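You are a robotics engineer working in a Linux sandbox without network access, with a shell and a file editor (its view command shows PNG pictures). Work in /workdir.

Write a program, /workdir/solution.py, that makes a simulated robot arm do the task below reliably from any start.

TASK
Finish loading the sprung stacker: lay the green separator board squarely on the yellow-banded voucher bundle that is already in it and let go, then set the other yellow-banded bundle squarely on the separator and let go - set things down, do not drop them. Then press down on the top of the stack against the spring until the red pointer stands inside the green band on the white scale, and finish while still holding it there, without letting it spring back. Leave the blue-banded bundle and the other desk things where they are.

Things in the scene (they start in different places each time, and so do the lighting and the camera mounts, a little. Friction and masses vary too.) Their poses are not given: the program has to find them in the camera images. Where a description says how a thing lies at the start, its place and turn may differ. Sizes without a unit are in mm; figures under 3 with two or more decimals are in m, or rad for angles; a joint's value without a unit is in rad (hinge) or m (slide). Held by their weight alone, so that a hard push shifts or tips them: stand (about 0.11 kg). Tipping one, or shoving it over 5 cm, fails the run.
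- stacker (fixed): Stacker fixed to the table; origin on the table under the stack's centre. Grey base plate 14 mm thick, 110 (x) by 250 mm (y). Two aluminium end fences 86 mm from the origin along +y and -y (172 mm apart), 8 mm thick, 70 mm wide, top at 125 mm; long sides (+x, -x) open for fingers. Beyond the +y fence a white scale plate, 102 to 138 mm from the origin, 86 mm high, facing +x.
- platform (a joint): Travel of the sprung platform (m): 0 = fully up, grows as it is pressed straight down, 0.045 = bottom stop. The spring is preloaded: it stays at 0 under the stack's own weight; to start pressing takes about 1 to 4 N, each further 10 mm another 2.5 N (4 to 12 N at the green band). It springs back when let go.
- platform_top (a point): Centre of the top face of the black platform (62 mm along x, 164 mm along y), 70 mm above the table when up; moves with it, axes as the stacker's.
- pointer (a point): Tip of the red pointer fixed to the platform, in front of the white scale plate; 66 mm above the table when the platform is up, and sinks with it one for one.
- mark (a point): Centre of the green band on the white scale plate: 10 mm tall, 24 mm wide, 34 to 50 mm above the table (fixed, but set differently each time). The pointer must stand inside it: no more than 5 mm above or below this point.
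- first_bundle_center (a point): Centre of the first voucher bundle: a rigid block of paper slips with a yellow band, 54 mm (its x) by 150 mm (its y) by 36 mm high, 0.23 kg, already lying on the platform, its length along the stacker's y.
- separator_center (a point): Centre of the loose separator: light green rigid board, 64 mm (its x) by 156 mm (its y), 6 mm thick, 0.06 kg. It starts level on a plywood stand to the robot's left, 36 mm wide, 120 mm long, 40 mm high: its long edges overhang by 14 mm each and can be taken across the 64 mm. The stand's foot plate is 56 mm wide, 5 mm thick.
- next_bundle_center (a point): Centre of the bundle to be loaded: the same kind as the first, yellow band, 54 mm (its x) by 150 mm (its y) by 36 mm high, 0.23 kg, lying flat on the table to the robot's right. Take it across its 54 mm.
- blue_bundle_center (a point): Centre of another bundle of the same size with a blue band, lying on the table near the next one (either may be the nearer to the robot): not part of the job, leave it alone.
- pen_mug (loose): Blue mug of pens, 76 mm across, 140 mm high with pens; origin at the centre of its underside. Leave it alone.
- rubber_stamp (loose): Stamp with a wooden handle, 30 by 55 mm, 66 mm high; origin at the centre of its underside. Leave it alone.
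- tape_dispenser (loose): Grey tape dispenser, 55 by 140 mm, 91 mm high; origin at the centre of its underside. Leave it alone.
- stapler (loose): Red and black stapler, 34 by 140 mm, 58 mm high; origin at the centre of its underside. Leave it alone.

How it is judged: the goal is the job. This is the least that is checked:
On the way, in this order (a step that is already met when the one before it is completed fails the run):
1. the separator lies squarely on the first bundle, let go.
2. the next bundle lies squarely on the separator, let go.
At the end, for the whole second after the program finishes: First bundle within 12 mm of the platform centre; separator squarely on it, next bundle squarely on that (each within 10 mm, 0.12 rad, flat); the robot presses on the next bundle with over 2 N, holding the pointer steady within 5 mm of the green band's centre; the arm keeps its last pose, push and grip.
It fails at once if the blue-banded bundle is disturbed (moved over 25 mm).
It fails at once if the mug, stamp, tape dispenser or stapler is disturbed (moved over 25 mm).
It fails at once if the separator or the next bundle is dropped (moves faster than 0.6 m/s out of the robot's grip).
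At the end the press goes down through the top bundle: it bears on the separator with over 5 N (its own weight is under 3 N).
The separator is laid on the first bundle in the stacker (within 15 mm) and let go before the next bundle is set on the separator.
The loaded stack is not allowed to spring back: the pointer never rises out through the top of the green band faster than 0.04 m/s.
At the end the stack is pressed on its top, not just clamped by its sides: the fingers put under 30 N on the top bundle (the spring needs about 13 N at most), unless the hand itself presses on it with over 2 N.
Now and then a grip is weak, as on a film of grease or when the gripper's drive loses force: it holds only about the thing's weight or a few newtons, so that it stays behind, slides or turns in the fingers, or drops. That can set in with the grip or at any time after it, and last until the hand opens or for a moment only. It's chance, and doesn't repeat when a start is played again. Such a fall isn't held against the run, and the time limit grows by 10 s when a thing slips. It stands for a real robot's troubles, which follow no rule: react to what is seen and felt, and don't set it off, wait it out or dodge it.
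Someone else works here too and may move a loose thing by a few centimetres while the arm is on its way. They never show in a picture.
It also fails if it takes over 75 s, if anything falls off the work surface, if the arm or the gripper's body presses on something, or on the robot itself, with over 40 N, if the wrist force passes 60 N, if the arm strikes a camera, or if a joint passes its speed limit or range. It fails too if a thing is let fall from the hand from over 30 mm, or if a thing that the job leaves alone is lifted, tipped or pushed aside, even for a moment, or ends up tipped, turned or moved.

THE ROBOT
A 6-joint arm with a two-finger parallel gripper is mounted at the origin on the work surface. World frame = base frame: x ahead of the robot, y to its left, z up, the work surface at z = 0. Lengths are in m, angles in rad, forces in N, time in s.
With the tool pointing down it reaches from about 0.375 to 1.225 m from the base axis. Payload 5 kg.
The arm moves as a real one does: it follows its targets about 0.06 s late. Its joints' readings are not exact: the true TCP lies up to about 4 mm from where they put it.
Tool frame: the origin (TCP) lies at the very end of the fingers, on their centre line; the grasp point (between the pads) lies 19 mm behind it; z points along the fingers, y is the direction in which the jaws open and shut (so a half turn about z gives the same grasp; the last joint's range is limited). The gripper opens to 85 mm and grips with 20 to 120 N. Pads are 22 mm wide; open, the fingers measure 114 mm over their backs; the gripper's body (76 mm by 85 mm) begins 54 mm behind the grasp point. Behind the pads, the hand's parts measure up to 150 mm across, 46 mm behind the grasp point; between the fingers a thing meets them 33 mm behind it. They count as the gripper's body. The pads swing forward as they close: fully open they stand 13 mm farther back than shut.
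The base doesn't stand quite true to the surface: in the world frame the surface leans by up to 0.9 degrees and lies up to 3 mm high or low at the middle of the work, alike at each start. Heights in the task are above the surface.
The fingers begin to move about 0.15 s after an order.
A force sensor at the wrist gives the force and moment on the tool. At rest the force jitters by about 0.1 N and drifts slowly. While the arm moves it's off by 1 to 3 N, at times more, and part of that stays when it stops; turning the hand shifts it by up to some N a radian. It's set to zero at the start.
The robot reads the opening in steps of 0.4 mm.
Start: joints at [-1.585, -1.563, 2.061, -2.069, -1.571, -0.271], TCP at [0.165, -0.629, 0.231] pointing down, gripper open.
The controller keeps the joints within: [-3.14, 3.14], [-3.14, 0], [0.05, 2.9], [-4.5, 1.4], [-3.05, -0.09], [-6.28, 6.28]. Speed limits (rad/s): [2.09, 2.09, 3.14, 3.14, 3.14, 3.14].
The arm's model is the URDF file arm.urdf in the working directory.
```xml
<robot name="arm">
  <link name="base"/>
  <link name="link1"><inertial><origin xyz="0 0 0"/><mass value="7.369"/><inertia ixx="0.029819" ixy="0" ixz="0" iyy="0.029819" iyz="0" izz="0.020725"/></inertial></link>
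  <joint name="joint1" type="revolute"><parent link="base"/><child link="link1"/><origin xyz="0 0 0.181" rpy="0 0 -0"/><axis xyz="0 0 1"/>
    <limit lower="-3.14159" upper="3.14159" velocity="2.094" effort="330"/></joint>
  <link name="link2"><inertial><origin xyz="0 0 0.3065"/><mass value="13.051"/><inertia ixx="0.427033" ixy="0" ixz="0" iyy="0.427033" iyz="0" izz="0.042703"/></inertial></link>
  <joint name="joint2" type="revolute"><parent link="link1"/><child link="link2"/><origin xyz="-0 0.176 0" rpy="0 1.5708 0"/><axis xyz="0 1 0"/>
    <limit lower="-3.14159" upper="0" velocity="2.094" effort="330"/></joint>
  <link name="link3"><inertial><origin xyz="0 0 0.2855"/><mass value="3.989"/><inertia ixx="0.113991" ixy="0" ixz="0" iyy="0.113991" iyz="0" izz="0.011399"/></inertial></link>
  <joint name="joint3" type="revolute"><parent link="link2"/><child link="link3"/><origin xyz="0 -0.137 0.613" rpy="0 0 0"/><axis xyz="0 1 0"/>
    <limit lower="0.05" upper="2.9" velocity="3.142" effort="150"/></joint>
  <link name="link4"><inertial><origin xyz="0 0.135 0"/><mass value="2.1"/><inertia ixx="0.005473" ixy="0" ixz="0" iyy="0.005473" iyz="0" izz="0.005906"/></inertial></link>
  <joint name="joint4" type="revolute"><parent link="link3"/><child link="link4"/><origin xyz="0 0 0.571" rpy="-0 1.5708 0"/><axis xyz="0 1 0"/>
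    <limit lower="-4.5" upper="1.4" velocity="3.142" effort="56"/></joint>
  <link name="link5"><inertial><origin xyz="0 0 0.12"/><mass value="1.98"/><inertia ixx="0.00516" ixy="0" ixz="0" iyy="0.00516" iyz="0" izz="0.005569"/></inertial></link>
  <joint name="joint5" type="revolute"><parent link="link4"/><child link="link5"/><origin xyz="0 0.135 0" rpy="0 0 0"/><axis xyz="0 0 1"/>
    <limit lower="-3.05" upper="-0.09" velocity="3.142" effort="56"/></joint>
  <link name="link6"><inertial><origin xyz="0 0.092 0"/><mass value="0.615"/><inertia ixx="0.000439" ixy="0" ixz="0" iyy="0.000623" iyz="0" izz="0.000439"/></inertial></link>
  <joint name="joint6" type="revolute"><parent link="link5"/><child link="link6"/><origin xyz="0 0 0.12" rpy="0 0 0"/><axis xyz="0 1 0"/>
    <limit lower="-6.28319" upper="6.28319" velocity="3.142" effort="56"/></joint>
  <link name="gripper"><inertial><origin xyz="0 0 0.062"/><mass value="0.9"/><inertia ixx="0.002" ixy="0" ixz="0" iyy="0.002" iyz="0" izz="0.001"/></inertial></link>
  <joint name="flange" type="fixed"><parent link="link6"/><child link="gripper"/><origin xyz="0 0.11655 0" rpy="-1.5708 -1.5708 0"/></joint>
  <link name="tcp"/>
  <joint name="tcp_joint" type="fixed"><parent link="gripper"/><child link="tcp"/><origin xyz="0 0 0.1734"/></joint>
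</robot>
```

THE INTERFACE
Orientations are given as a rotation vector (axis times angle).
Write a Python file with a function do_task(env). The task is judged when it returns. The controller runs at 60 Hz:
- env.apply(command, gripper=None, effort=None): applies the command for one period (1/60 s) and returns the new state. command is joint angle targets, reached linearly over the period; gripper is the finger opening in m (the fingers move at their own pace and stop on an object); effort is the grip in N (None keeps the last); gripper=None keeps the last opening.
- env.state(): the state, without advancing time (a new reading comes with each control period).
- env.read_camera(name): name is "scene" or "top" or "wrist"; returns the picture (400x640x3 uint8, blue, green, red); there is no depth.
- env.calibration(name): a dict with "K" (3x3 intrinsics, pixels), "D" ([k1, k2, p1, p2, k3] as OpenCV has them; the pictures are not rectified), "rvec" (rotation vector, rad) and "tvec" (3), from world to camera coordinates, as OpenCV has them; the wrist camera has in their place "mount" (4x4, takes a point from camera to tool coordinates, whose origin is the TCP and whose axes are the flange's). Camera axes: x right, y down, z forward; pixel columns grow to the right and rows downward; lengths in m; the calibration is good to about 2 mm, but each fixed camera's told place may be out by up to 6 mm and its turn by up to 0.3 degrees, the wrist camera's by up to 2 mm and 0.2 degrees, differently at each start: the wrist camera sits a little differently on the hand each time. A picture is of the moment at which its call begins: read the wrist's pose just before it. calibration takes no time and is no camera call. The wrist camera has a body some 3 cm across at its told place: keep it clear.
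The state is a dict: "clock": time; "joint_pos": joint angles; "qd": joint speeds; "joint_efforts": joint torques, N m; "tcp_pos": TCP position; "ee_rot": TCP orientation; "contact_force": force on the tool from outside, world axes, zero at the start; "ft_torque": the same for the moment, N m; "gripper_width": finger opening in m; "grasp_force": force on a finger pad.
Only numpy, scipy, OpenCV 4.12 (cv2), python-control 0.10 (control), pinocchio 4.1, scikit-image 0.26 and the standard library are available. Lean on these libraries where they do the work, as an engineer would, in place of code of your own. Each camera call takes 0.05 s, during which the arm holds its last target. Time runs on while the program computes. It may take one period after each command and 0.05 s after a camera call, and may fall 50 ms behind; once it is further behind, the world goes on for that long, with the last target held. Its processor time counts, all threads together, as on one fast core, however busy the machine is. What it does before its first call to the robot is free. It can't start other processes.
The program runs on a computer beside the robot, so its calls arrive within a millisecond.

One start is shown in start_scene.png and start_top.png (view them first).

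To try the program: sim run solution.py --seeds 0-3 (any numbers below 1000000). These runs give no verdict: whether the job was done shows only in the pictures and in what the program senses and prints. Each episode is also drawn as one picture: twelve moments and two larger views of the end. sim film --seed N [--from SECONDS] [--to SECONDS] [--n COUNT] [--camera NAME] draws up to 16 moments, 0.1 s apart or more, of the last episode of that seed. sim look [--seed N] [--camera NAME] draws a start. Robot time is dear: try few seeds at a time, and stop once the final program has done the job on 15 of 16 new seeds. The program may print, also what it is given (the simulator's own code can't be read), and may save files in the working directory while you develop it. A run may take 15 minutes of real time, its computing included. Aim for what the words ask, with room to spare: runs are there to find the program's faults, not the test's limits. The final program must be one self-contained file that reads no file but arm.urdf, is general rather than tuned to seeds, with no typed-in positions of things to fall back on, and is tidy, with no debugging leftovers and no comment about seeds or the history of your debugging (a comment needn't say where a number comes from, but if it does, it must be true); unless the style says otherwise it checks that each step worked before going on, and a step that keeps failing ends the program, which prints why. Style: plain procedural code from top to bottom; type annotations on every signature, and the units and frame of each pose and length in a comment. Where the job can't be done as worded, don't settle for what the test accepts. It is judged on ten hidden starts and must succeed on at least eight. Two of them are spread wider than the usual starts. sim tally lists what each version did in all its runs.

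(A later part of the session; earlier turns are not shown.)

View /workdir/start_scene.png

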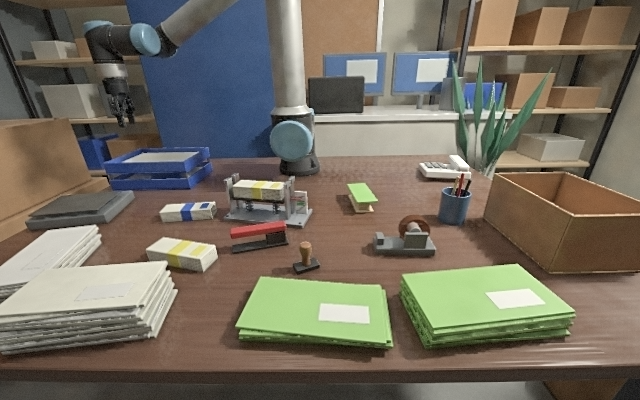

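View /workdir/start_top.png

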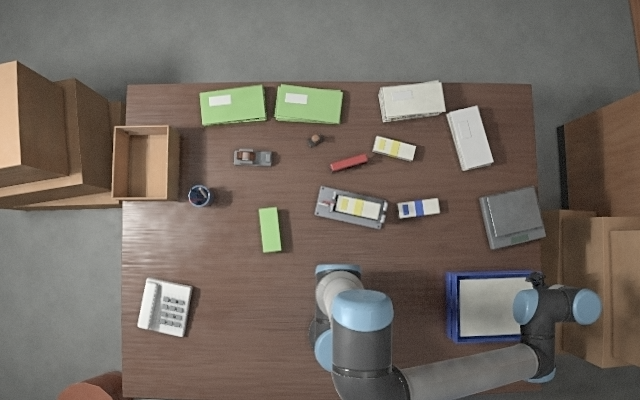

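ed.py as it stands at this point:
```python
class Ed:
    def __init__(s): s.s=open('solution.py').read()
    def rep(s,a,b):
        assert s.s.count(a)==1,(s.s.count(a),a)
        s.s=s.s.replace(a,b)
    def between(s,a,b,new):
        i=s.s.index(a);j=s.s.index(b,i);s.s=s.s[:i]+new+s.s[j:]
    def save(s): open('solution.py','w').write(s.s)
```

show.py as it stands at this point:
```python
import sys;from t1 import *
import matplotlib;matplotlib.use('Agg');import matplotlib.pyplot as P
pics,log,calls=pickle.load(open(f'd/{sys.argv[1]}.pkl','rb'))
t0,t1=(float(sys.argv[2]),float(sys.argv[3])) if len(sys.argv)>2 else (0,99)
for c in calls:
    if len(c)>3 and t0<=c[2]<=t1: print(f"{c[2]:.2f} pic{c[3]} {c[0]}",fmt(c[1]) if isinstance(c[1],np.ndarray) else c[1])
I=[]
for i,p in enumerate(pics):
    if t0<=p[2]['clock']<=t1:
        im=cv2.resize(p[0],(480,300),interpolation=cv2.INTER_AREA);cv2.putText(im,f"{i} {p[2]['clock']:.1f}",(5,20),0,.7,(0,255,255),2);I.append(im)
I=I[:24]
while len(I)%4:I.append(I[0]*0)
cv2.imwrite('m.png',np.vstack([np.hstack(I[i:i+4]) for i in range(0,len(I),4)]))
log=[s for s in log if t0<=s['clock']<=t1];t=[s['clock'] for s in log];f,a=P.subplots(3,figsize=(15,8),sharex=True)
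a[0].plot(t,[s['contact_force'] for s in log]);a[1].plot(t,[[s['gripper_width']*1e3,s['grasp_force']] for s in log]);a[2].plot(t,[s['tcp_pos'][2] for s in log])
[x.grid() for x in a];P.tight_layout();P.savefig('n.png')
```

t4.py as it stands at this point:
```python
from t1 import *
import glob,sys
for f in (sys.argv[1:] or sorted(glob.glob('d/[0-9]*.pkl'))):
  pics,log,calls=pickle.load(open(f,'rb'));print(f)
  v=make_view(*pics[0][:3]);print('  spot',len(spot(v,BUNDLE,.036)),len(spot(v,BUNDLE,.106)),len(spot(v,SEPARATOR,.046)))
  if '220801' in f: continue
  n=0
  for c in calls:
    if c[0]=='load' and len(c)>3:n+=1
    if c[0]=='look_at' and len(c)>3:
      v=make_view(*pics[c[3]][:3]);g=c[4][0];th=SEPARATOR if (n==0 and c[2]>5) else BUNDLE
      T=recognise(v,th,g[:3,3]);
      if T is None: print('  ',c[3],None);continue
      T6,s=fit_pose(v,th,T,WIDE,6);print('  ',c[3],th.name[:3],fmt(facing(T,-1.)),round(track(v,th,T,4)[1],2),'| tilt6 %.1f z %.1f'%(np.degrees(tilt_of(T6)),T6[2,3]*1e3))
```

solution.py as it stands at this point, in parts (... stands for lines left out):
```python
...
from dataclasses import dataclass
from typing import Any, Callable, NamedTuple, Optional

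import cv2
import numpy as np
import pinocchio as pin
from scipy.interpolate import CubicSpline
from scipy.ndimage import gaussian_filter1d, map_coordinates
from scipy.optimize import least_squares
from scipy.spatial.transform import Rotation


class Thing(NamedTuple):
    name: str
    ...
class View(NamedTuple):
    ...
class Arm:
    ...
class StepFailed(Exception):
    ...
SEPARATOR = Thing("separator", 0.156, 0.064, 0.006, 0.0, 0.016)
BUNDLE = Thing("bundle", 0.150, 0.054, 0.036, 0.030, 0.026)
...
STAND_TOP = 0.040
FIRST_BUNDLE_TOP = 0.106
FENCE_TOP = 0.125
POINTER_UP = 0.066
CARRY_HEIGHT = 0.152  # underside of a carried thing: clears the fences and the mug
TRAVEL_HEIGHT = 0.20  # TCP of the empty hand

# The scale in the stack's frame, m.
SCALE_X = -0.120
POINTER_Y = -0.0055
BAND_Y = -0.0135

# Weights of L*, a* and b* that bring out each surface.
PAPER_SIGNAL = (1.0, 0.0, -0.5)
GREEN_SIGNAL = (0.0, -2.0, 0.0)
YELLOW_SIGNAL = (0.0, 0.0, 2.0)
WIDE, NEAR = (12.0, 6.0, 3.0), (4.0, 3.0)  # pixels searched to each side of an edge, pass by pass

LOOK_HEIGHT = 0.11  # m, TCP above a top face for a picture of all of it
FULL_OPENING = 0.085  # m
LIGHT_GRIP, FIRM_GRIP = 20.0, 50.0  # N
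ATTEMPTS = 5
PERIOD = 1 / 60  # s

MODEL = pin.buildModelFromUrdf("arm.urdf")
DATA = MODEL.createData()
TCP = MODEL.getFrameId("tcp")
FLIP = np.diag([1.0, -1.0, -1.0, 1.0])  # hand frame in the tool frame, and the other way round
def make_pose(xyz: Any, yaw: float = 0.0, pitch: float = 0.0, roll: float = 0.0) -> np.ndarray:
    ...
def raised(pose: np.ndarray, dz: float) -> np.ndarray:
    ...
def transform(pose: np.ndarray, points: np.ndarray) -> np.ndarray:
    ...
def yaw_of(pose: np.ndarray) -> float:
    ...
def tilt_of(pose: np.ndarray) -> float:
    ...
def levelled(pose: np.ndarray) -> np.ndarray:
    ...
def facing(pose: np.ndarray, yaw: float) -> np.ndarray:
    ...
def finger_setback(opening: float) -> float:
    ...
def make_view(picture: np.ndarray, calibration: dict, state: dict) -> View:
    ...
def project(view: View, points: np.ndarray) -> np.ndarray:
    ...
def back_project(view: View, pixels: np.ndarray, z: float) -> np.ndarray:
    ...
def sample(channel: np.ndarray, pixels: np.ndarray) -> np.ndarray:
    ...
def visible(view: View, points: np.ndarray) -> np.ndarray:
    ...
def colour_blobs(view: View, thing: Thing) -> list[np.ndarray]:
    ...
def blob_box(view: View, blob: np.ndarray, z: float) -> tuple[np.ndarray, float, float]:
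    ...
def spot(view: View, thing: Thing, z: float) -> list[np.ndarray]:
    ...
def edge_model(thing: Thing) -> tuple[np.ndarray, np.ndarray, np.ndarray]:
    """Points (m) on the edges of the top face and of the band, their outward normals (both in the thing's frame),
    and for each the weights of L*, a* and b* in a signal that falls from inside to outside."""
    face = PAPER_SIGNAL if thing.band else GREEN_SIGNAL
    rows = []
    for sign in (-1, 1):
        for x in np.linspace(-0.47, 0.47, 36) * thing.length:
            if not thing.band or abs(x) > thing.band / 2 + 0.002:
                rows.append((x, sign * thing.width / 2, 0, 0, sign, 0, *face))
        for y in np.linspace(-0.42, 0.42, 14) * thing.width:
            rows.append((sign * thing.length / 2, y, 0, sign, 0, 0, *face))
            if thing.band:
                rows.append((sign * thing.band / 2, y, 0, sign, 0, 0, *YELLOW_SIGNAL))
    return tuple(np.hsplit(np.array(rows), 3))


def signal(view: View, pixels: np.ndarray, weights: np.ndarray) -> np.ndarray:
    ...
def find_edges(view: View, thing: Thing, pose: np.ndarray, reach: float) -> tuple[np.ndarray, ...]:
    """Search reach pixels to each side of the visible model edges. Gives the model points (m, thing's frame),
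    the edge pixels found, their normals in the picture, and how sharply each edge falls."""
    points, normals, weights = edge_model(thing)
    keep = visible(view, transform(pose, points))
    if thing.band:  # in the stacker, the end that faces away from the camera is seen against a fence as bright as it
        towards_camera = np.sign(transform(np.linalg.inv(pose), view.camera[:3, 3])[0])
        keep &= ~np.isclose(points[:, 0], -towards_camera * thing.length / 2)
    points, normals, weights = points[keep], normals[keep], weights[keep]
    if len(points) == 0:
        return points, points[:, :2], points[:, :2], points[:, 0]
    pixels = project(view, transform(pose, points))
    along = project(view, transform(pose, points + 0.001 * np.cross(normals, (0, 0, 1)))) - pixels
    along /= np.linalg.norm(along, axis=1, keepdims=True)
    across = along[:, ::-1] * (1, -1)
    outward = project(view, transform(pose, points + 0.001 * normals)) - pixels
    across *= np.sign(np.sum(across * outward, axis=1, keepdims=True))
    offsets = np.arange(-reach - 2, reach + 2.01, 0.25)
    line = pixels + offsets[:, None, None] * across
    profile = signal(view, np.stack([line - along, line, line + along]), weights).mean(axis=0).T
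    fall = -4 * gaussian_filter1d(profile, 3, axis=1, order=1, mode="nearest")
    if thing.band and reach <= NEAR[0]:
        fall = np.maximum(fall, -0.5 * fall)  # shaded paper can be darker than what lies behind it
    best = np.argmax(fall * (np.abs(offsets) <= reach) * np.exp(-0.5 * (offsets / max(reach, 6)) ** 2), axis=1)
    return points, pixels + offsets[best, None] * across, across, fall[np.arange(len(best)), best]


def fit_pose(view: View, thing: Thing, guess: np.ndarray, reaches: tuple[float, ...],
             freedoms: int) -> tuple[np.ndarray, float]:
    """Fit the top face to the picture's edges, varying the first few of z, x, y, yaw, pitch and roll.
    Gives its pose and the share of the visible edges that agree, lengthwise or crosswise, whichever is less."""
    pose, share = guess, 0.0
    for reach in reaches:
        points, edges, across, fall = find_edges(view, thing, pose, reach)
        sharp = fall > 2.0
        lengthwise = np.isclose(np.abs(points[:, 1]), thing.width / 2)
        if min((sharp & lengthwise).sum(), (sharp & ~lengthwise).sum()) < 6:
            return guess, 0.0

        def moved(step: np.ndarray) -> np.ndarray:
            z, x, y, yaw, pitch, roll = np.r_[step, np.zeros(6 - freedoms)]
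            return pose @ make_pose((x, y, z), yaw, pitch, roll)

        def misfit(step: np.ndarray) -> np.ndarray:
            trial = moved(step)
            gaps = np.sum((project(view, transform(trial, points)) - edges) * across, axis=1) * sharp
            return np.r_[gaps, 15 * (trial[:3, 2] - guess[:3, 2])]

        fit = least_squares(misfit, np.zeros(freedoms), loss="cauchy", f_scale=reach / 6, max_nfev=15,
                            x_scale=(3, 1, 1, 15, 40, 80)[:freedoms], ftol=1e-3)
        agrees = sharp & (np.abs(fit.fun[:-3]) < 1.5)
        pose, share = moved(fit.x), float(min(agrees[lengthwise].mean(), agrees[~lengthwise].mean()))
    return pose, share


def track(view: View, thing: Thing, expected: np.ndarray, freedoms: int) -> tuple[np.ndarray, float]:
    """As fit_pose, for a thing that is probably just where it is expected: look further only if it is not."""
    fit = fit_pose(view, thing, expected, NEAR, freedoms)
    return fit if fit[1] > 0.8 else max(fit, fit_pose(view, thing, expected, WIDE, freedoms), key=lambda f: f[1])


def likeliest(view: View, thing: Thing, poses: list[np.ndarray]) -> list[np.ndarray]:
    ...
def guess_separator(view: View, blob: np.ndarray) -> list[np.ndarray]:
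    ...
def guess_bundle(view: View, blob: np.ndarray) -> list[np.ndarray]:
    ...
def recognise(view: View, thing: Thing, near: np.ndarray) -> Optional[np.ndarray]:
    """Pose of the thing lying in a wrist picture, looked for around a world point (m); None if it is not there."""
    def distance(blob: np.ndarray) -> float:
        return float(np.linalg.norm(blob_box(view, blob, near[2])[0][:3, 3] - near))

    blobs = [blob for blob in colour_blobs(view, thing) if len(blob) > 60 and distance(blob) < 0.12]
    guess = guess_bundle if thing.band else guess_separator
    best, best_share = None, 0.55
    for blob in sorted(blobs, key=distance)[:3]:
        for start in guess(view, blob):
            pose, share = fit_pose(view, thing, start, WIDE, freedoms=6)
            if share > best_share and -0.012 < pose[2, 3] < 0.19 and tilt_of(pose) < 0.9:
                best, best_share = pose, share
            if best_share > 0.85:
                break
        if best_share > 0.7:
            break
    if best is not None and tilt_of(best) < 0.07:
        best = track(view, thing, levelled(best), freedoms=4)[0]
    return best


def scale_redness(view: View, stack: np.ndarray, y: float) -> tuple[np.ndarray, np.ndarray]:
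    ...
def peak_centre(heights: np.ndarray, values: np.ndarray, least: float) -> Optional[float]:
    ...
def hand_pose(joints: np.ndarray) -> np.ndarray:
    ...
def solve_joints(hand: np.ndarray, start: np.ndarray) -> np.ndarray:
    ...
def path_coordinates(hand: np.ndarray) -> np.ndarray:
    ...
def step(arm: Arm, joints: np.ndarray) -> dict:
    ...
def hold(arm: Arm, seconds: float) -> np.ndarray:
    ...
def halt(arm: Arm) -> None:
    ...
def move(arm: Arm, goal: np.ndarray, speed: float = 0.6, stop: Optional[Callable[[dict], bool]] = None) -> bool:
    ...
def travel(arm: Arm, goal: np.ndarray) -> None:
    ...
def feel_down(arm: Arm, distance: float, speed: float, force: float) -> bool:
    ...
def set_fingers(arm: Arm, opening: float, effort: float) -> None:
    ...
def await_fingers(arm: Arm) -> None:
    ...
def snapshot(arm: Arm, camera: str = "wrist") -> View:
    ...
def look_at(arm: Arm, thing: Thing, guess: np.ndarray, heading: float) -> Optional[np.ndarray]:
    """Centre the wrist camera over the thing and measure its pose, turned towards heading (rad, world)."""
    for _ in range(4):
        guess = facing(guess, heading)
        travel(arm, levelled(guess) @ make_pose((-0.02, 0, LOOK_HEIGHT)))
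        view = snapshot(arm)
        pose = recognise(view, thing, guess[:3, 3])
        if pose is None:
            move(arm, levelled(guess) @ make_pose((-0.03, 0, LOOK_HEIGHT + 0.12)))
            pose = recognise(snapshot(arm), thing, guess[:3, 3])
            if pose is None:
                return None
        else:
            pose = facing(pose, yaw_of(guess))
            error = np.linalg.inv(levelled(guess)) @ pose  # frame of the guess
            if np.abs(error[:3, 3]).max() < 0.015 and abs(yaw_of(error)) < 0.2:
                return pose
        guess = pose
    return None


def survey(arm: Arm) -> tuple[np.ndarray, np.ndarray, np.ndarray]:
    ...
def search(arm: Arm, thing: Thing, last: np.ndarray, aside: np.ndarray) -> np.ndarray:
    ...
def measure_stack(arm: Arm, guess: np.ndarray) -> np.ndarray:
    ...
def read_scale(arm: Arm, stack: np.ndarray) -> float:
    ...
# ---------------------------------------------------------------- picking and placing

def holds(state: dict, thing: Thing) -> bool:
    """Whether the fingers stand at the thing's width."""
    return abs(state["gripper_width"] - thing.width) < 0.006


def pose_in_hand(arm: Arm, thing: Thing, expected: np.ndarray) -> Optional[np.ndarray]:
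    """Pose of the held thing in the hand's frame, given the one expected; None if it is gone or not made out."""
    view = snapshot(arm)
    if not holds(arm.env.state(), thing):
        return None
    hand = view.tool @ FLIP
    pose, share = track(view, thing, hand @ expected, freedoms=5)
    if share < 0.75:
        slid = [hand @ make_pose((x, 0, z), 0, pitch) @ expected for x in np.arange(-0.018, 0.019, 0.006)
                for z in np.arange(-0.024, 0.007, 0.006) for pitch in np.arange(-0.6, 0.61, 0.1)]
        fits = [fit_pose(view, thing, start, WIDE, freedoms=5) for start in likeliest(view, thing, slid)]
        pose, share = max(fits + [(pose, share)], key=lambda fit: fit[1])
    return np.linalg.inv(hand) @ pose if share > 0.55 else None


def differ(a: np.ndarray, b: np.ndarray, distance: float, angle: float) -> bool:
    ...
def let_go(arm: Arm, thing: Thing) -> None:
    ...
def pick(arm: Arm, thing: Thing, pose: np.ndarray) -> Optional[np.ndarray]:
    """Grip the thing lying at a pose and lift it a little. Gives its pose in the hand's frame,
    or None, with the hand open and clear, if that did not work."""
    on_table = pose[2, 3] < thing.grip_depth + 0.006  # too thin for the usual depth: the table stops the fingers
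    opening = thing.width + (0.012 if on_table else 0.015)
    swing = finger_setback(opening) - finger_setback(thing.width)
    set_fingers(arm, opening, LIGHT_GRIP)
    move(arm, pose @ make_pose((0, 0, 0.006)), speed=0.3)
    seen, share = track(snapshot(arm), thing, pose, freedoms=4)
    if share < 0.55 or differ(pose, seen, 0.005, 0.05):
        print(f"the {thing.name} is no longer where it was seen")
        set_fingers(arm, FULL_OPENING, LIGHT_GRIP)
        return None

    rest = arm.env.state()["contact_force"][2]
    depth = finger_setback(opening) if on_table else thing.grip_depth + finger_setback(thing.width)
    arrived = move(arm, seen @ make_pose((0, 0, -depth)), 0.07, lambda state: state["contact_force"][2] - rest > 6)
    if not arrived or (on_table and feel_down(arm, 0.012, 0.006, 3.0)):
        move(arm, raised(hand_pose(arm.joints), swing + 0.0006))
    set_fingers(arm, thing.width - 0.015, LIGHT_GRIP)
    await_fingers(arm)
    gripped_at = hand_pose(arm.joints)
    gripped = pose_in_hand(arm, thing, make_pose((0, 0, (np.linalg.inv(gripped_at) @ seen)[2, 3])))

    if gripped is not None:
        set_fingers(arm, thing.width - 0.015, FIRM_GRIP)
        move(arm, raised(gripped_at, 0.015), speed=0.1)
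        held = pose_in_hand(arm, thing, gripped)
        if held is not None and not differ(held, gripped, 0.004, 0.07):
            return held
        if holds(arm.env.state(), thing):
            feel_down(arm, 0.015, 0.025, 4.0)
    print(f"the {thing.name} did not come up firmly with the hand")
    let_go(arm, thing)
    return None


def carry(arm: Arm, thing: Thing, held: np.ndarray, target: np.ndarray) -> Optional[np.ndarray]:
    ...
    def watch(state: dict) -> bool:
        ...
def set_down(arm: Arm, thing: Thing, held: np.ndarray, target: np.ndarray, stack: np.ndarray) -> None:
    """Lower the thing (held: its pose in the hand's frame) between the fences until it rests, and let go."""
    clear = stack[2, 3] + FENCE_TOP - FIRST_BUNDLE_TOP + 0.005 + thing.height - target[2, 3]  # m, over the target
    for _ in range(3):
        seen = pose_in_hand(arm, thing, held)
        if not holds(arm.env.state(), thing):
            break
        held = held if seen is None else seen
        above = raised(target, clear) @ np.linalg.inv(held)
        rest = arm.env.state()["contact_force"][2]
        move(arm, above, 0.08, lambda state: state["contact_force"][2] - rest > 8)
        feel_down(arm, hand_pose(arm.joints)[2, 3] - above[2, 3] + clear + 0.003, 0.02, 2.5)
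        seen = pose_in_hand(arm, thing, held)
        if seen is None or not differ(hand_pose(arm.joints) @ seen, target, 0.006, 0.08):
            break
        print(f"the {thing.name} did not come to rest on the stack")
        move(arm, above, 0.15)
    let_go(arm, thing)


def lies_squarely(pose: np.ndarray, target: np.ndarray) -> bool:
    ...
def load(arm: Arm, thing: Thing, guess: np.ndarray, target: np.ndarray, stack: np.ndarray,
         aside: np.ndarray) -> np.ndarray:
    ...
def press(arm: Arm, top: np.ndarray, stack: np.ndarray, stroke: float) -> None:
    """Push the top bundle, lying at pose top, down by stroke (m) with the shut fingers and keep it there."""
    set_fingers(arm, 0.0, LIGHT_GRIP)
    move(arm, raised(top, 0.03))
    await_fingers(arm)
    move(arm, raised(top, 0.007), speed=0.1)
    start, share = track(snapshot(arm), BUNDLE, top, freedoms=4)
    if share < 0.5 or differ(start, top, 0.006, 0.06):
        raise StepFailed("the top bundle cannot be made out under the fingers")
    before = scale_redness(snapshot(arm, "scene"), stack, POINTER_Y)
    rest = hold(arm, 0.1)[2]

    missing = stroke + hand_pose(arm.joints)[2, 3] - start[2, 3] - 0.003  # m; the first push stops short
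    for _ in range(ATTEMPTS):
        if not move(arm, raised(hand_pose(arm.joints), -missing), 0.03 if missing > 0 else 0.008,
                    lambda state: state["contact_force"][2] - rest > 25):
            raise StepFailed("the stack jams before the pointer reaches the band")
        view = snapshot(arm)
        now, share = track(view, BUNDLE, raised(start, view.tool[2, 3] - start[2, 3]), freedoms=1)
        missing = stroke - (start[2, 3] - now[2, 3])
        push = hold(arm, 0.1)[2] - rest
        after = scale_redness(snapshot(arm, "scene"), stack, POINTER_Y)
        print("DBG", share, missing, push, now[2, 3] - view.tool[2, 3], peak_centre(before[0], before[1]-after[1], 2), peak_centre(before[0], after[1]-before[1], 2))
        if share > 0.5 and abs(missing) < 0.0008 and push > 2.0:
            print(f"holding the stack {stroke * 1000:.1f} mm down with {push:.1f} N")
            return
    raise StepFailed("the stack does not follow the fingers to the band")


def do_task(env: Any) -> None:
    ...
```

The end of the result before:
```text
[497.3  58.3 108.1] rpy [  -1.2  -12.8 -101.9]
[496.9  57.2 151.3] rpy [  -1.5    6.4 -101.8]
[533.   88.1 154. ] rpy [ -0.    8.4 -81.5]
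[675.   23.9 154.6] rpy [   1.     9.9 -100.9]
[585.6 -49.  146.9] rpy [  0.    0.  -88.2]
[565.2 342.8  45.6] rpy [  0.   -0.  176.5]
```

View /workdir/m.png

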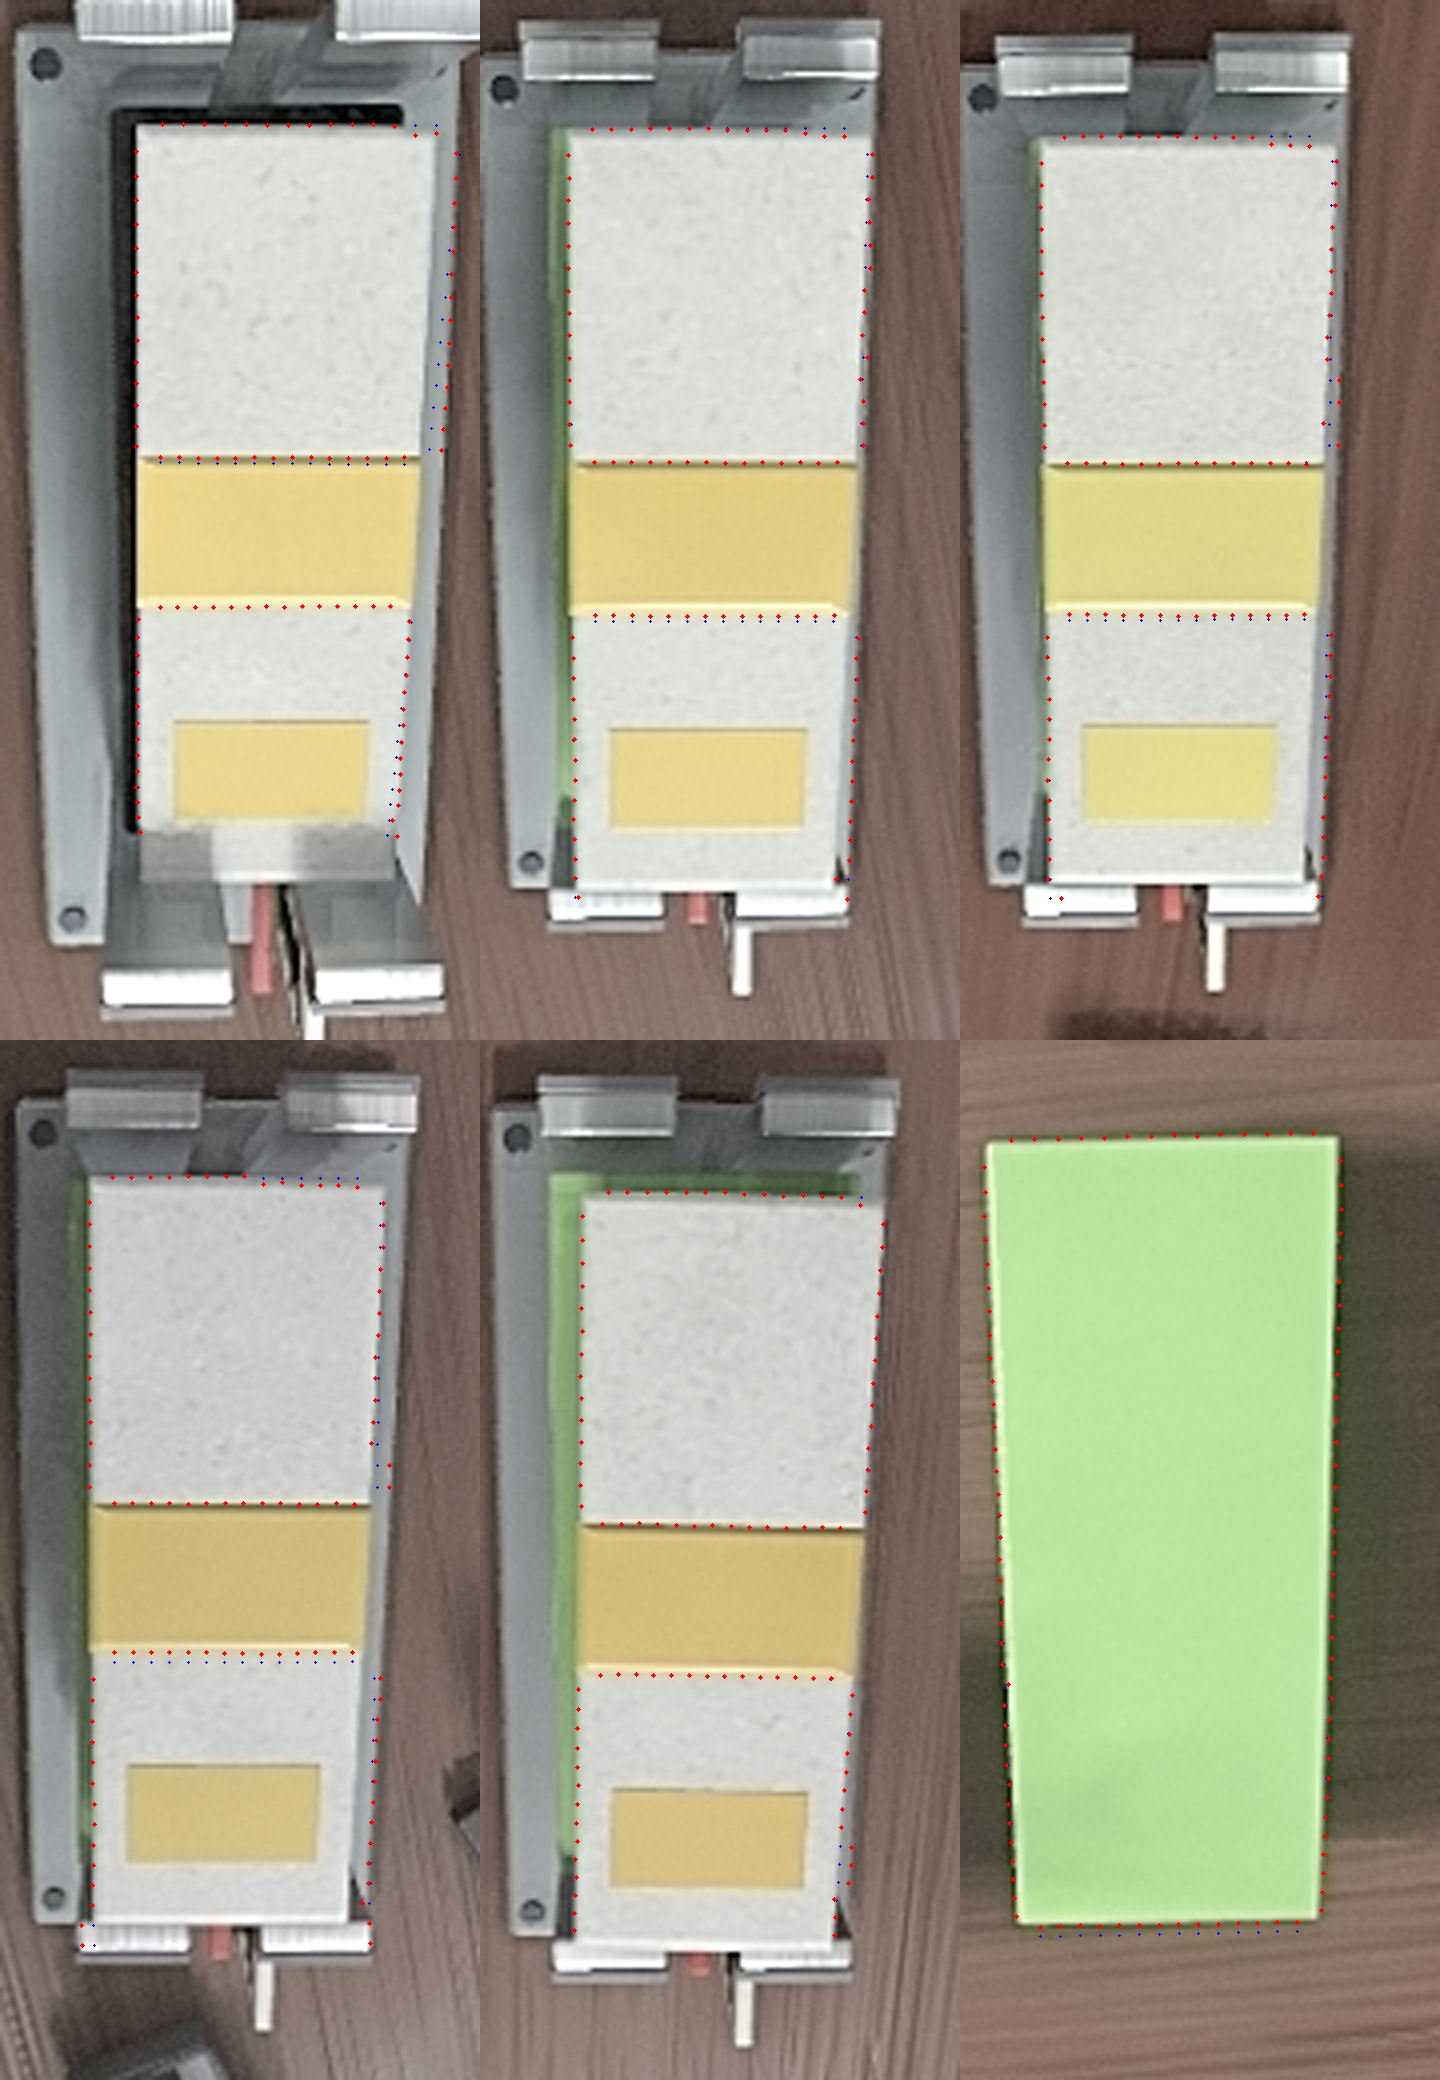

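```bash
cd /workdir; python3 - <<'E'
from ed import *
e=Ed()
e.rep("PAPER_SIGNAL = (1.0, 0.0, -0.5)","PAPER_SIGNAL = (1.0, 0.0, 0.0)")
e.between("    if thing.band and reach <= NEAR","    return points, pixels + offsets",'''    if thing.band and reach <= NEAR[0]:
        fall = np.maximum(fall, -0.5 * fall)  # shaded paper can be darker than what lies behind it
    peaks = fall * (fall >= maximum_filter1d(fall, 11, axis=1)) * (np.abs(offsets) <= reach)
    best = np.argmax(peaks >= 0.35 * peaks.max(axis=1, keepdims=True), axis=1)  # the innermost clear edge
''')
e.rep("across, fall[np.arange(len(best)), best]","across, peaks[np.arange(len(best)), best]")
e.rep("gaussian_filter1d, map_coordinates","gaussian_filter1d, map_coordinates, maximum_filter1d")
e.rep('''            if not thing.band or abs(x) > thing.band / 2 + 0.002:
                rows.append((x, sign * thing.width / 2, 0, 0, sign, 0, *face))
''','''            on_band = abs(x) < thing.band / 2
            rows.append((x, sign * thing.width / 2, 0, 0, sign, 0, *(BAND_END_SIGNAL if on_band else face)))
''')
e.rep("YELLOW_SIGNAL = (0.0, 0.0, 2.0)\n","YELLOW_SIGNAL = (0.0, 0.0, 2.0)\nBAND_END_SIGNAL = (1.0, 0.0, 1.0)\n")
e.rep("make_pose((-0.02, 0, LOOK_HEIGHT))","make_pose((-0.02, centring, LOOK_HEIGHT))")
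e.rep("make_pose((-0.03, 0, LOOK_HEIGHT + 0.12))","make_pose((-0.03, centring, LOOK_HEIGHT + 0.12))")
e.rep('''    for _ in range(4):
        guess = facing''','''    centring = arm.env.calibration("wrist")["mount"][1][3]  # m along the hand's y
    for _ in range(4):
        guess = facing''')
e.save()
E
python3 t4.py | grep -v sep; python3 show.py 775300 16 26
```

View /workdir/n.png

```text
d/220801.pkl
  spot 2 2 1
d/229457.pkl
  spot 2 2 1
   1 bun [469.3  36.4 102.8] rpy [  0.    0.  -96.3] 1.0 | tilt6 1.6 z 102.3
   10 bun [ 616.8 -331.5   35.5] rpy [   0.     0.  -110.5] 0.98 | tilt6 1.3 z 35.1
   15 bun [469.3  35.9 145.3] rpy [  0.    0.  -96.3] 0.97 | tilt6 1.4 z 145.3
d/249628.pkl
  spot 2 2 1
   1 bun [497.4  58.3 104. ] rpy [   0.     0.  -102.1] 0.97 | tilt6 1.5 z 103.6
   2 bun [497.5  58.4 104. ] rpy [   0.    0. -102.] 0.64 | tilt6 1.6 z 103.6
   11 bun [ 425.3 -383.1   35.3] rpy [   0.     0.  -100.1] 0.86 | tilt6 0.7 z 35.3
   16 bun [497.3  57.9 145.9] rpy [   0.     0.  -102.1] 0.83 | tilt6 1.5 z 145.7
   18 bun [497.4  57.8 145.5] rpy [   0.    0. -102.] 0.67 | tilt6 1.9 z 145.0
   21 bun [499.3  57.4 145.2] rpy [   0.     0.  -102.3] 0.81 | tilt6 1.3 z 144.9
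   26 bun [499.8  57.5 145.7] rpy [   0.     0.  -102.3] 0.93 | tilt6 1.3 z 145.6
   31 bun [499.4  57.3 145.4] rpy [   0.     0.  -102.3] 0.9 | tilt6 1.1 z 145.1
d/346129.pkl
  spot 2 2 1
   1 bun [675.4  25.4 101.9] rpy [   0.     0.  -101.3] 1.0 | tilt6 1.7 z 101.7
   10 bun [ 520.7 -308.7   33.5] rpy [   0.     0.  -110.2] 1.0 | tilt6 0.6 z 33.6
   15 bun [675.6  25.1 144.5] rpy [   0.     0.  -101.3] 0.81 | tilt6 1.2 z 144.3
   17 bun [675.6  25.  144.7] rpy [   0.     0.  -101.3] 0.83 | tilt6 1.2 z 144.5
   19 bun [675.6  25.1 144.7] rpy [   0.     0.  -101.3] 0.86 | tilt6 0.9 z 144.5
   22 bun [676.7  24.9 144.8] rpy [   0.     0.  -101.5] 0.83 | tilt6 1.1 z 144.5
   25 bun [677.3  24.8 144.5] rpy [   0.     0.  -101.4] 0.88 | tilt6 1.2 z 144.3
   28 bun [680.2  23.8 144. ] rpy [   0.     0.  -102.9] 0.86 | tilt6 2.0 z 143.6
d/775300.pkl
  spot 2 2 1
   1 bun [587.2 -52.8 104.4] rpy [  0.   0. -87.] 0.95 | tilt6 1.4 z 104.3
   11 bun [ 542.6 -351.4   36.7] rpy [   0.    0. -117.] 1.0 | tilt6 1.1 z 36.4
   16 bun [585.7 -49.  147. ] rpy [  0.    0.  -88.2] 0.86 | tilt6 1.3 z 146.7
d/846666.pkl
  spot 2 2 1
   1 bun [606.3 -36.2 103.6] rpy [  0.    0.  -76.5] 1.0 | tilt6 1.1 z 103.3
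   10 bun [ 350.4 -382.7   34.5] rpy [  0.    0.  -74.8] 1.0 | tilt6 1.4 z 34.4
   15 bun [606.3 -36.  146.6] rpy [  0.    0.  -76.4] 1.0 | tilt6 1.0 z 146.5
d/917126.pkl
  spot 2 2 1
d/935771.pkl
  spot 2 2 1
   1 bun [531.8  89.5 104.6] rpy [  0.    0.  -81.8] 0.83 | tilt6 1.1 z 104.3
   11 bun [ 468.5 -375.3   35.9] rpy [  0.    0.  -95.8] 0.86 | tilt6 2.1 z 35.5
   16 bun [531.6  89.  146.8] rpy [  0.    0.  -81.7] 0.9 | tilt6 2.8 z 147.4
   19 None
   21 bun [533.3  89.3 146.8] rpy [  0.    0.  -81.9] 0.55 | tilt6 2.5 z 146.2
   24 bun [534.1  89.5 146.7] rpy [  0.    0.  -81.8] 0.67 | tilt6 1.5 z 146.3
   26 bun [534.3  89.3 147.6] rpy [  0.    0.  -81.7] 0.57 | tilt6 2.5 z 147.1
   29 None
   32 bun [536.   90.1 146.1] rpy [  0.    0.  -81.5] 0.69 | tilt6 1.2 z 145.7
   35 bun [536.9  90.5 145.2] rpy [  0.    0.  -81.5] 0.6 | tilt6 2.2 z 144.6
   37 bun [537.   90.2 146.1] rpy [  0.    0.  -81.4] 0.74 | tilt6 1.4 z 145.7
   39 bun [536.9  90.4 145.5] rpy [  0.    0.  -81.4] 0.64 | tilt6 2.1 z 144.7
17.11 pic11 look_at [ 542.6 -351.4   36. ] rpy [   0.    0. -117.]
19.89 pic13 pose_in_hand [-0.2  0.7 29.4] rpy [-0.  -0.5  0.1]
19.89 pic13 pick [-0.2  0.7 29.4] rpy [-0.  -0.5  0.1]
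21.77 pic13 carry None
21.98 pic14 pose_in_hand [ 1.4  2.1 32.5] rpy [-0.1 -4.   1.2]
23.39 pic14 feel_down True
23.59 pic15 pose_in_hand [-0.5  0.6 29.2] rpy [ 0.  -0.7  0.1]
24.41 pic15 set_down None
25.16 pic16 look_at [585.6 -49.  146.8] rpy [  0.    0.  -88.2]
25.16 pic16 load [585.6 -49.  146.8] rpy [  0.    0.  -88.2]
```

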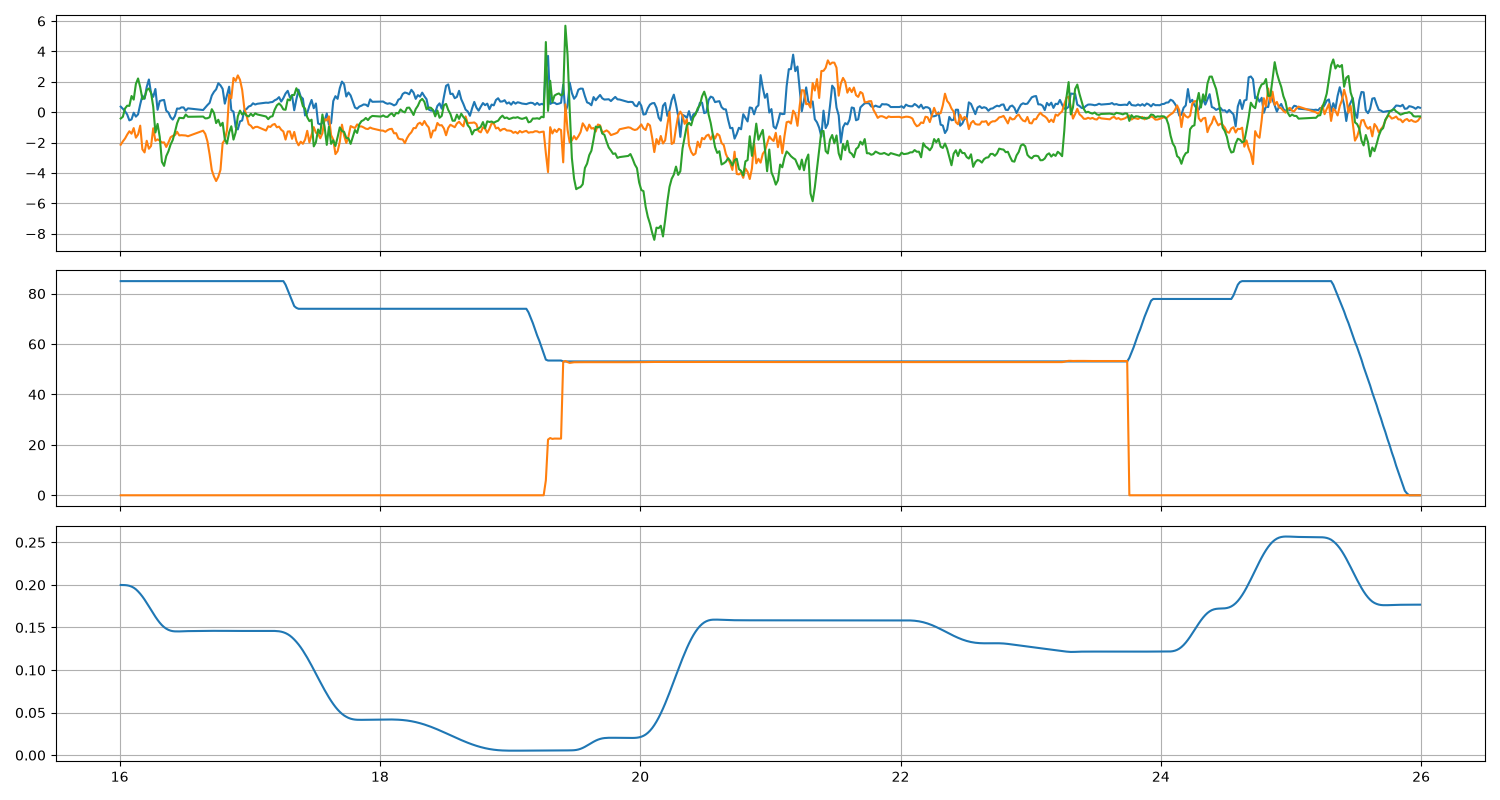

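```bash
cd /workdir; python3 - <<'E'
from ed import *
e=Ed()
e.between("    if thing.band and reach <= NEAR","    best = np.argmax",'''    in_reach = np.abs(offsets) <= reach
    if thing.band and reach <= NEAR[0]:  # shaded paper can be darker than what lies behind it
        fall[-fall[:, in_reach].min(axis=1) > 2 * fall[:, in_reach].max(axis=1)] *= -1
    peaks = fall * (fall >= maximum_filter1d(fall, 11, axis=1)) * in_reach
''')
e.rep("freedoms: int) -> tuple[np.ndarray, float]:\n    \"\"\"Fit the top face to the picture's edges, varying the first few of z, x, y, yaw, pitch and roll.","freedoms: list[int]) -> tuple[np.ndarray, float]:\n    \"\"\"Fit the top face to the picture's edges, in the given freedoms only.")
e.rep("expected: np.ndarray, freedoms: int)","expected: np.ndarray, freedoms: list[int])")
e.rep('''            z, x, y, yaw, pitch, roll = np.r_[step, np.zeros(6 - freedoms)]
            return pose @ make_pose((x, y, z), yaw, pitch, roll)
''','''            change = step @ np.eye(6)[freedoms]
            return pose @ make_pose(change[:3], *change[3:])
''')
e.rep("np.zeros(freedoms)","np.zeros(len(freedoms))")
e.rep("x_scale=(3, 1, 1, 15, 40, 80)[:freedoms]","x_scale=np.array([1, 1, 3, 15, 40, 80])[freedoms]")
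e.s=e.s.replace("freedoms=6","FREE").replace("freedoms=4","LEVEL").replace("freedoms=1","SINKING").replace("freedoms=5","freedoms")
e.rep("LOOK_HEIGHT = ","""# Which of x, y, z, yaw, pitch and roll (in the thing's frame) a fit may change.
FREE, LEVEL, GRIPPED, SLIPPING, SINKING = [0, 1, 2, 3, 4, 5], [0, 1, 2, 3], [0, 1, 2, 3, 4], [0, 2, 4], [2]

LOOK_HEIGHT = """)
e.rep("thing: Thing, expected: np.ndarray) -> Optional","thing: Thing, expected: np.ndarray, freedoms: list[int]) -> Optional")
e.rep("@ seen)[2, 3])))","@ seen)[2, 3])), GRIPPED)")
e.rep("pose_in_hand(arm, thing, gripped)","pose_in_hand(arm, thing, gripped, SLIPPING)")
e.s=e.s.replace("pose_in_hand(arm, thing, held)","pose_in_hand(arm, thing, held, SLIPPING)")
e.save()
E
sed -i 's/WIDE,6)/WIDE,FREE)/; s/,T,4)/,T,LEVEL)/' t4.py t1.py
cat >> t4.py <<'E'
    if c[0]=='pose_in_hand' and len(c)>3:
      v=make_view(*pics[c[3]][:3]);h=v.tool@FLIP;th=SEPARATOR if n==0 else BUNDLE
      if prev=='look_at': T,s=track(v,th,h@make_pose((0,0,th.grip_depth+finger_setback(th.width))),GRIPPED)
      else: T,s=track(v,th,h@held,SLIPPING)
      held=np.linalg.inv(h)@T;print('      hand',c[3],fmt(held),round(s,2))
    if c[0] in('look_at','pose_in_hand') and len(c)>3: prev=c[0]
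E
sed -i "s/if T is None: print('  ',c\[3\],None);continue/if T is None: print('  ',c[3],None);prev=c[0];continue/" t4.py
python3 t4.py | grep -v sep
```

```text
d/220801.pkl
  spot 2 2 1
d/229457.pkl
  spot 2 2 1
   1 bun [469.3  36.4 102.8] rpy [  0.    0.  -96.3] 1.0 | tilt6 1.6 z 102.3
      hand 6 [-0.2  0.4 21.3] rpy [-0.  -0.1 -0.1] 1.0
      hand 7 [-0.5  0.4 21. ] rpy [-0.  -0.1 -0.1] 1.0
      hand 8 [-0.3  0.4 21.1] rpy [-0.  -0.7 -0.1] 1.0
   10 bun [ 616.8 -331.5   35.5] rpy [   0.     0.  -110.5] 0.98 | tilt6 1.3 z 35.1
      hand 12 [-0.4  0.2 29.3] rpy [ 0.  -0.6  0. ] 0.97
      hand 13 [-0.5  0.2 29.2] rpy [ 0.  -0.5  0. ] 0.82
      hand 14 [-0.5  0.2 29.2] rpy [ 0.  -0.7  0. ] 0.95
   15 bun [469.4  35.9 145.3] rpy [  0.    0.  -96.3] 0.99 | tilt6 1.6 z 145.4
d/249628.pkl
  spot 2 2 1
   1 bun [497.4  58.3 104. ] rpy [   0.    0. -102.] 0.98 | tilt6 1.2 z 103.7
   2 bun [497.5  58.4 104.4] rpy [   0.    0. -102.] 0.64 | tilt6 1.4 z 103.7
      hand 7 [-0.2  0.6 21.5] rpy [-0.   0.1 -0.2] 0.85
      hand 8 [-0.4  0.6 20.9] rpy [-0.   0.1 -0.2] 1.0
      hand 9 [-0.3  0.6 21.1] rpy [-0.  -0.2 -0.2] 1.0
   11 bun [ 425.3 -383.1   35.3] rpy [   0.     0.  -100.1] 0.86 | tilt6 0.7 z 35.3
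      hand 13 [-0.3  0.5 29.3] rpy [ 0.  -0.5 -0. ] 1.0
      hand 14 [-0.4  0.5 29.3] rpy [ 0.  -0.4 -0. ] 0.8
      hand 15 [-0.5  0.5 29.3] rpy [ 0.  -0.7 -0. ] 0.93
   16 bun [497.3  57.9 145.9] rpy [   0.     0.  -102.1] 0.83 | tilt6 1.5 z 145.7
   18 bun [497.4  57.8 145.5] rpy [   0.    0. -102.] 0.67 | tilt6 1.9 z 145.0
      hand 20 [-4.1  0.4 23.8] rpy [-0.  -5.   1.1] 0.79
   21 bun [499.3  57.4 145.2] rpy [   0.     0.  -102.3] 0.81 | tilt6 1.3 z 144.9
   26 bun [499.8  57.5 145.7] rpy [   0.     0.  -102.3] 0.93 | tilt6 1.3 z 145.6
   31 bun [499.4  57.3 145.4] rpy [   0.     0.  -102.3] 0.9 | tilt6 1.1 z 145.1
d/346129.pkl
  spot 2 2 1
   1 bun [675.4  25.4 101.9] rpy [   0.     0.  -101.3] 0.99 | tilt6 1.8 z 101.6
      hand 6 [-0.   0.9 20.7] rpy [ 0.  -0.4  0.1] 0.94
      hand 7 [-0.2  0.9 20.2] rpy [ 0.  -0.   0.1] 0.97
      hand 8 [-0.   0.9 20.3] rpy [0.  0.1 0.1] 0.97
   10 bun [ 520.7 -308.7   33.5] rpy [   0.     0.  -110.2] 1.0 | tilt6 0.6 z 33.6
      hand 12 [-0.2  0.8 29.6] rpy [-0.  -0.5  0. ] 0.97
      hand 13 [-0.4  0.8 29.3] rpy [-0.  -0.5  0. ] 0.72
      hand 14 [-0.5  0.8 29.2] rpy [-0.  -0.8  0. ] 0.78
   15 bun [675.6  25.1 144.5] rpy [   0.     0.  -101.3] 0.81 | tilt6 1.2 z 144.3
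   17 bun [675.6  25.  144.7] rpy [   0.     0.  -101.3] 0.83 | tilt6 1.2 z 144.5
   19 bun [675.6  25.1 144.7] rpy [   0.     0.  -101.3] 0.86 | tilt6 0.9 z 144.5
      hand 21 [-1.9  0.2 26. ] rpy [ 0.  -7.4  1.9] 0.79
   22 bun [676.7  24.9 144.8] rpy [   0.     0.  -101.5] 0.83 | tilt6 1.1 z 144.5
      hand 24 [-2.4  0.8 23.2] rpy [-0.  -8.1 -0.3] 0.85
   25 bun [677.3  24.8 144.5] rpy [   0.     0.  -101.4] 0.88 | tilt6 1.2 z 144.3
      hand 27 [-0.7 -0.6 28.5] rpy [-0.   1.3  0.8] 0.28
   28 bun [680.2  23.8 144. ] rpy [   0.     0.  -102.9] 0.86 | tilt6 2.0 z 143.6
d/775300.pkl
  spot 2 2 1
   1 bun [587.2 -52.8 104.4] rpy [  0.   0. -87.] 0.95 | tilt6 1.4 z 104.3
      hand 6 [ 0.   0.8 21.2] rpy [ 0.   0.1 -0. ] 1.0
      hand 7 [-0.2  0.8 20.9] rpy [ 0.   0.1 -0. ] 0.97
      hand 8 [-0.1  0.8 20.9] rpy [ 0. -0. -0.] 0.97
   11 bun [ 542.6 -351.4   36.7] rpy [   0.    0. -117.] 1.0 | tilt6 1.1 z 36.4
      hand 13 [-0.2  0.7 29.4] rpy [-0.  -0.5  0. ] 1.0
      hand 14 [-0.4  0.7 29.3] rpy [-0.  -0.5  0. ] 0.72
      hand 15 [-0.5  0.7 29.2] rpy [-0.  -0.8  0. ] 0.93
   16 bun [585.7 -49.  147. ] rpy [  0.    0.  -88.2] 0.86 | tilt6 1.2 z 146.7
d/846666.pkl
  spot 2 2 1
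   1 bun [606.3 -36.2 103.6] rpy [  0.    0.  -76.5] 1.0 | tilt6 1.1 z 103.3
      hand 6 [ 0.2  2.1 22.9] rpy [0.  0.1 0. ] 0.93
      hand 7 [-0.1  2.1 22.5] rpy [ 0.  -0.1  0. ] 1.0
      hand 8 [-0.2  2.1 22.7] rpy [ 0. -1.  0.] 0.97
   10 bun [ 350.4 -382.7   34.5] rpy [  0.    0.  -74.8] 1.0 | tilt6 1.4 z 34.4
      hand 12 [-0.1  2.1 29.5] rpy [-0.  -0.3  0. ] 1.0
      hand 13 [-0.2  2.1 29.2] rpy [-0.  -0.4  0. ] 0.97
      hand 14 [-0.1  2.1 29.3] rpy [-0.  -0.2  0. ] 0.76
   15 bun [606.3 -36.  146.6] rpy [  0.    0.  -76.4] 1.0 | tilt6 1.0 z 146.5
d/917126.pkl
  spot 2 2 1
d/935771.pkl
  spot 2 2 1
   1 bun [531.8  89.5 104.6] rpy [  0.    0.  -81.8] 0.83 | tilt6 1.0 z 104.4
      hand 6 [-0.1  1.4 21. ] rpy [ 0.  -0.6  0. ] 0.8
      hand 7 [-0.2  1.4 20.7] rpy [ 0.  -0.4  0. ] 1.0
      hand 8 [-0.   1.4 20.7] rpy [ 0.  -0.6  0. ] 1.0
   11 bun [ 468.5 -375.3   35.9] rpy [  0.    0.  -95.8] 0.86 | tilt6 2.1 z 35.5
      hand 13 [-0.3  1.6 29.4] rpy [ 0.  -0.6 -0.1] 1.0
      hand 14 [-0.4  1.6 29.1] rpy [ 0.  -0.5 -0.1] 0.8
      hand 15 [-0.6  1.6 29. ] rpy [ 0.  -0.9 -0.1] 0.95
   16 bun [531.6  89.  146.8] rpy [  0.    0.  -81.7] 0.9 | tilt6 2.8 z 147.4
      hand 18 [ 0.   1.5 27. ] rpy [-0.  -6.2 -0.3] 0.93
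   19 None
   21 bun [533.3  89.3 146.8] rpy [  0.    0.  -81.9] 0.55 | tilt6 2.5 z 146.2
      hand 23 [-2.9  0.8 21.2] rpy [-0.1 -8.8  0.2] 0.97
   24 bun [534.1  89.5 146.7] rpy [  0.    0.  -81.8] 0.67 | tilt6 1.5 z 146.3
   26 bun [534.3  89.3 147.6] rpy [  0.    0.  -81.7] 0.57 | tilt6 2.5 z 147.1
      hand 28 [-2.9  1.  21.9] rpy [ 0.  -7.9  0.1] 0.97
   29 None
      hand 31 [-2.9  0.9 21.2] rpy [-0.1 -8.9  0.1] 0.95
   32 bun [536.   90.1 146.1] rpy [  0.    0.  -81.5] 0.69 | tilt6 1.2 z 145.7
      hand 34 [-2.8  0.8 22. ] rpy [-0.  -8.3  0.3] 0.92
   35 bun [536.9  90.5 145.2] rpy [  0.    0.  -81.5] 0.6 | tilt6 2.2 z 144.6
   37 bun [537.   90.2 146.1] rpy [  0.    0.  -81.4] 0.74 | tilt6 1.4 z 145.7
   39 bun [536.9  90.4 145.5] rpy [  0.    0.  -81.4] 0.64 | tilt6 2.1 z 144.7
```

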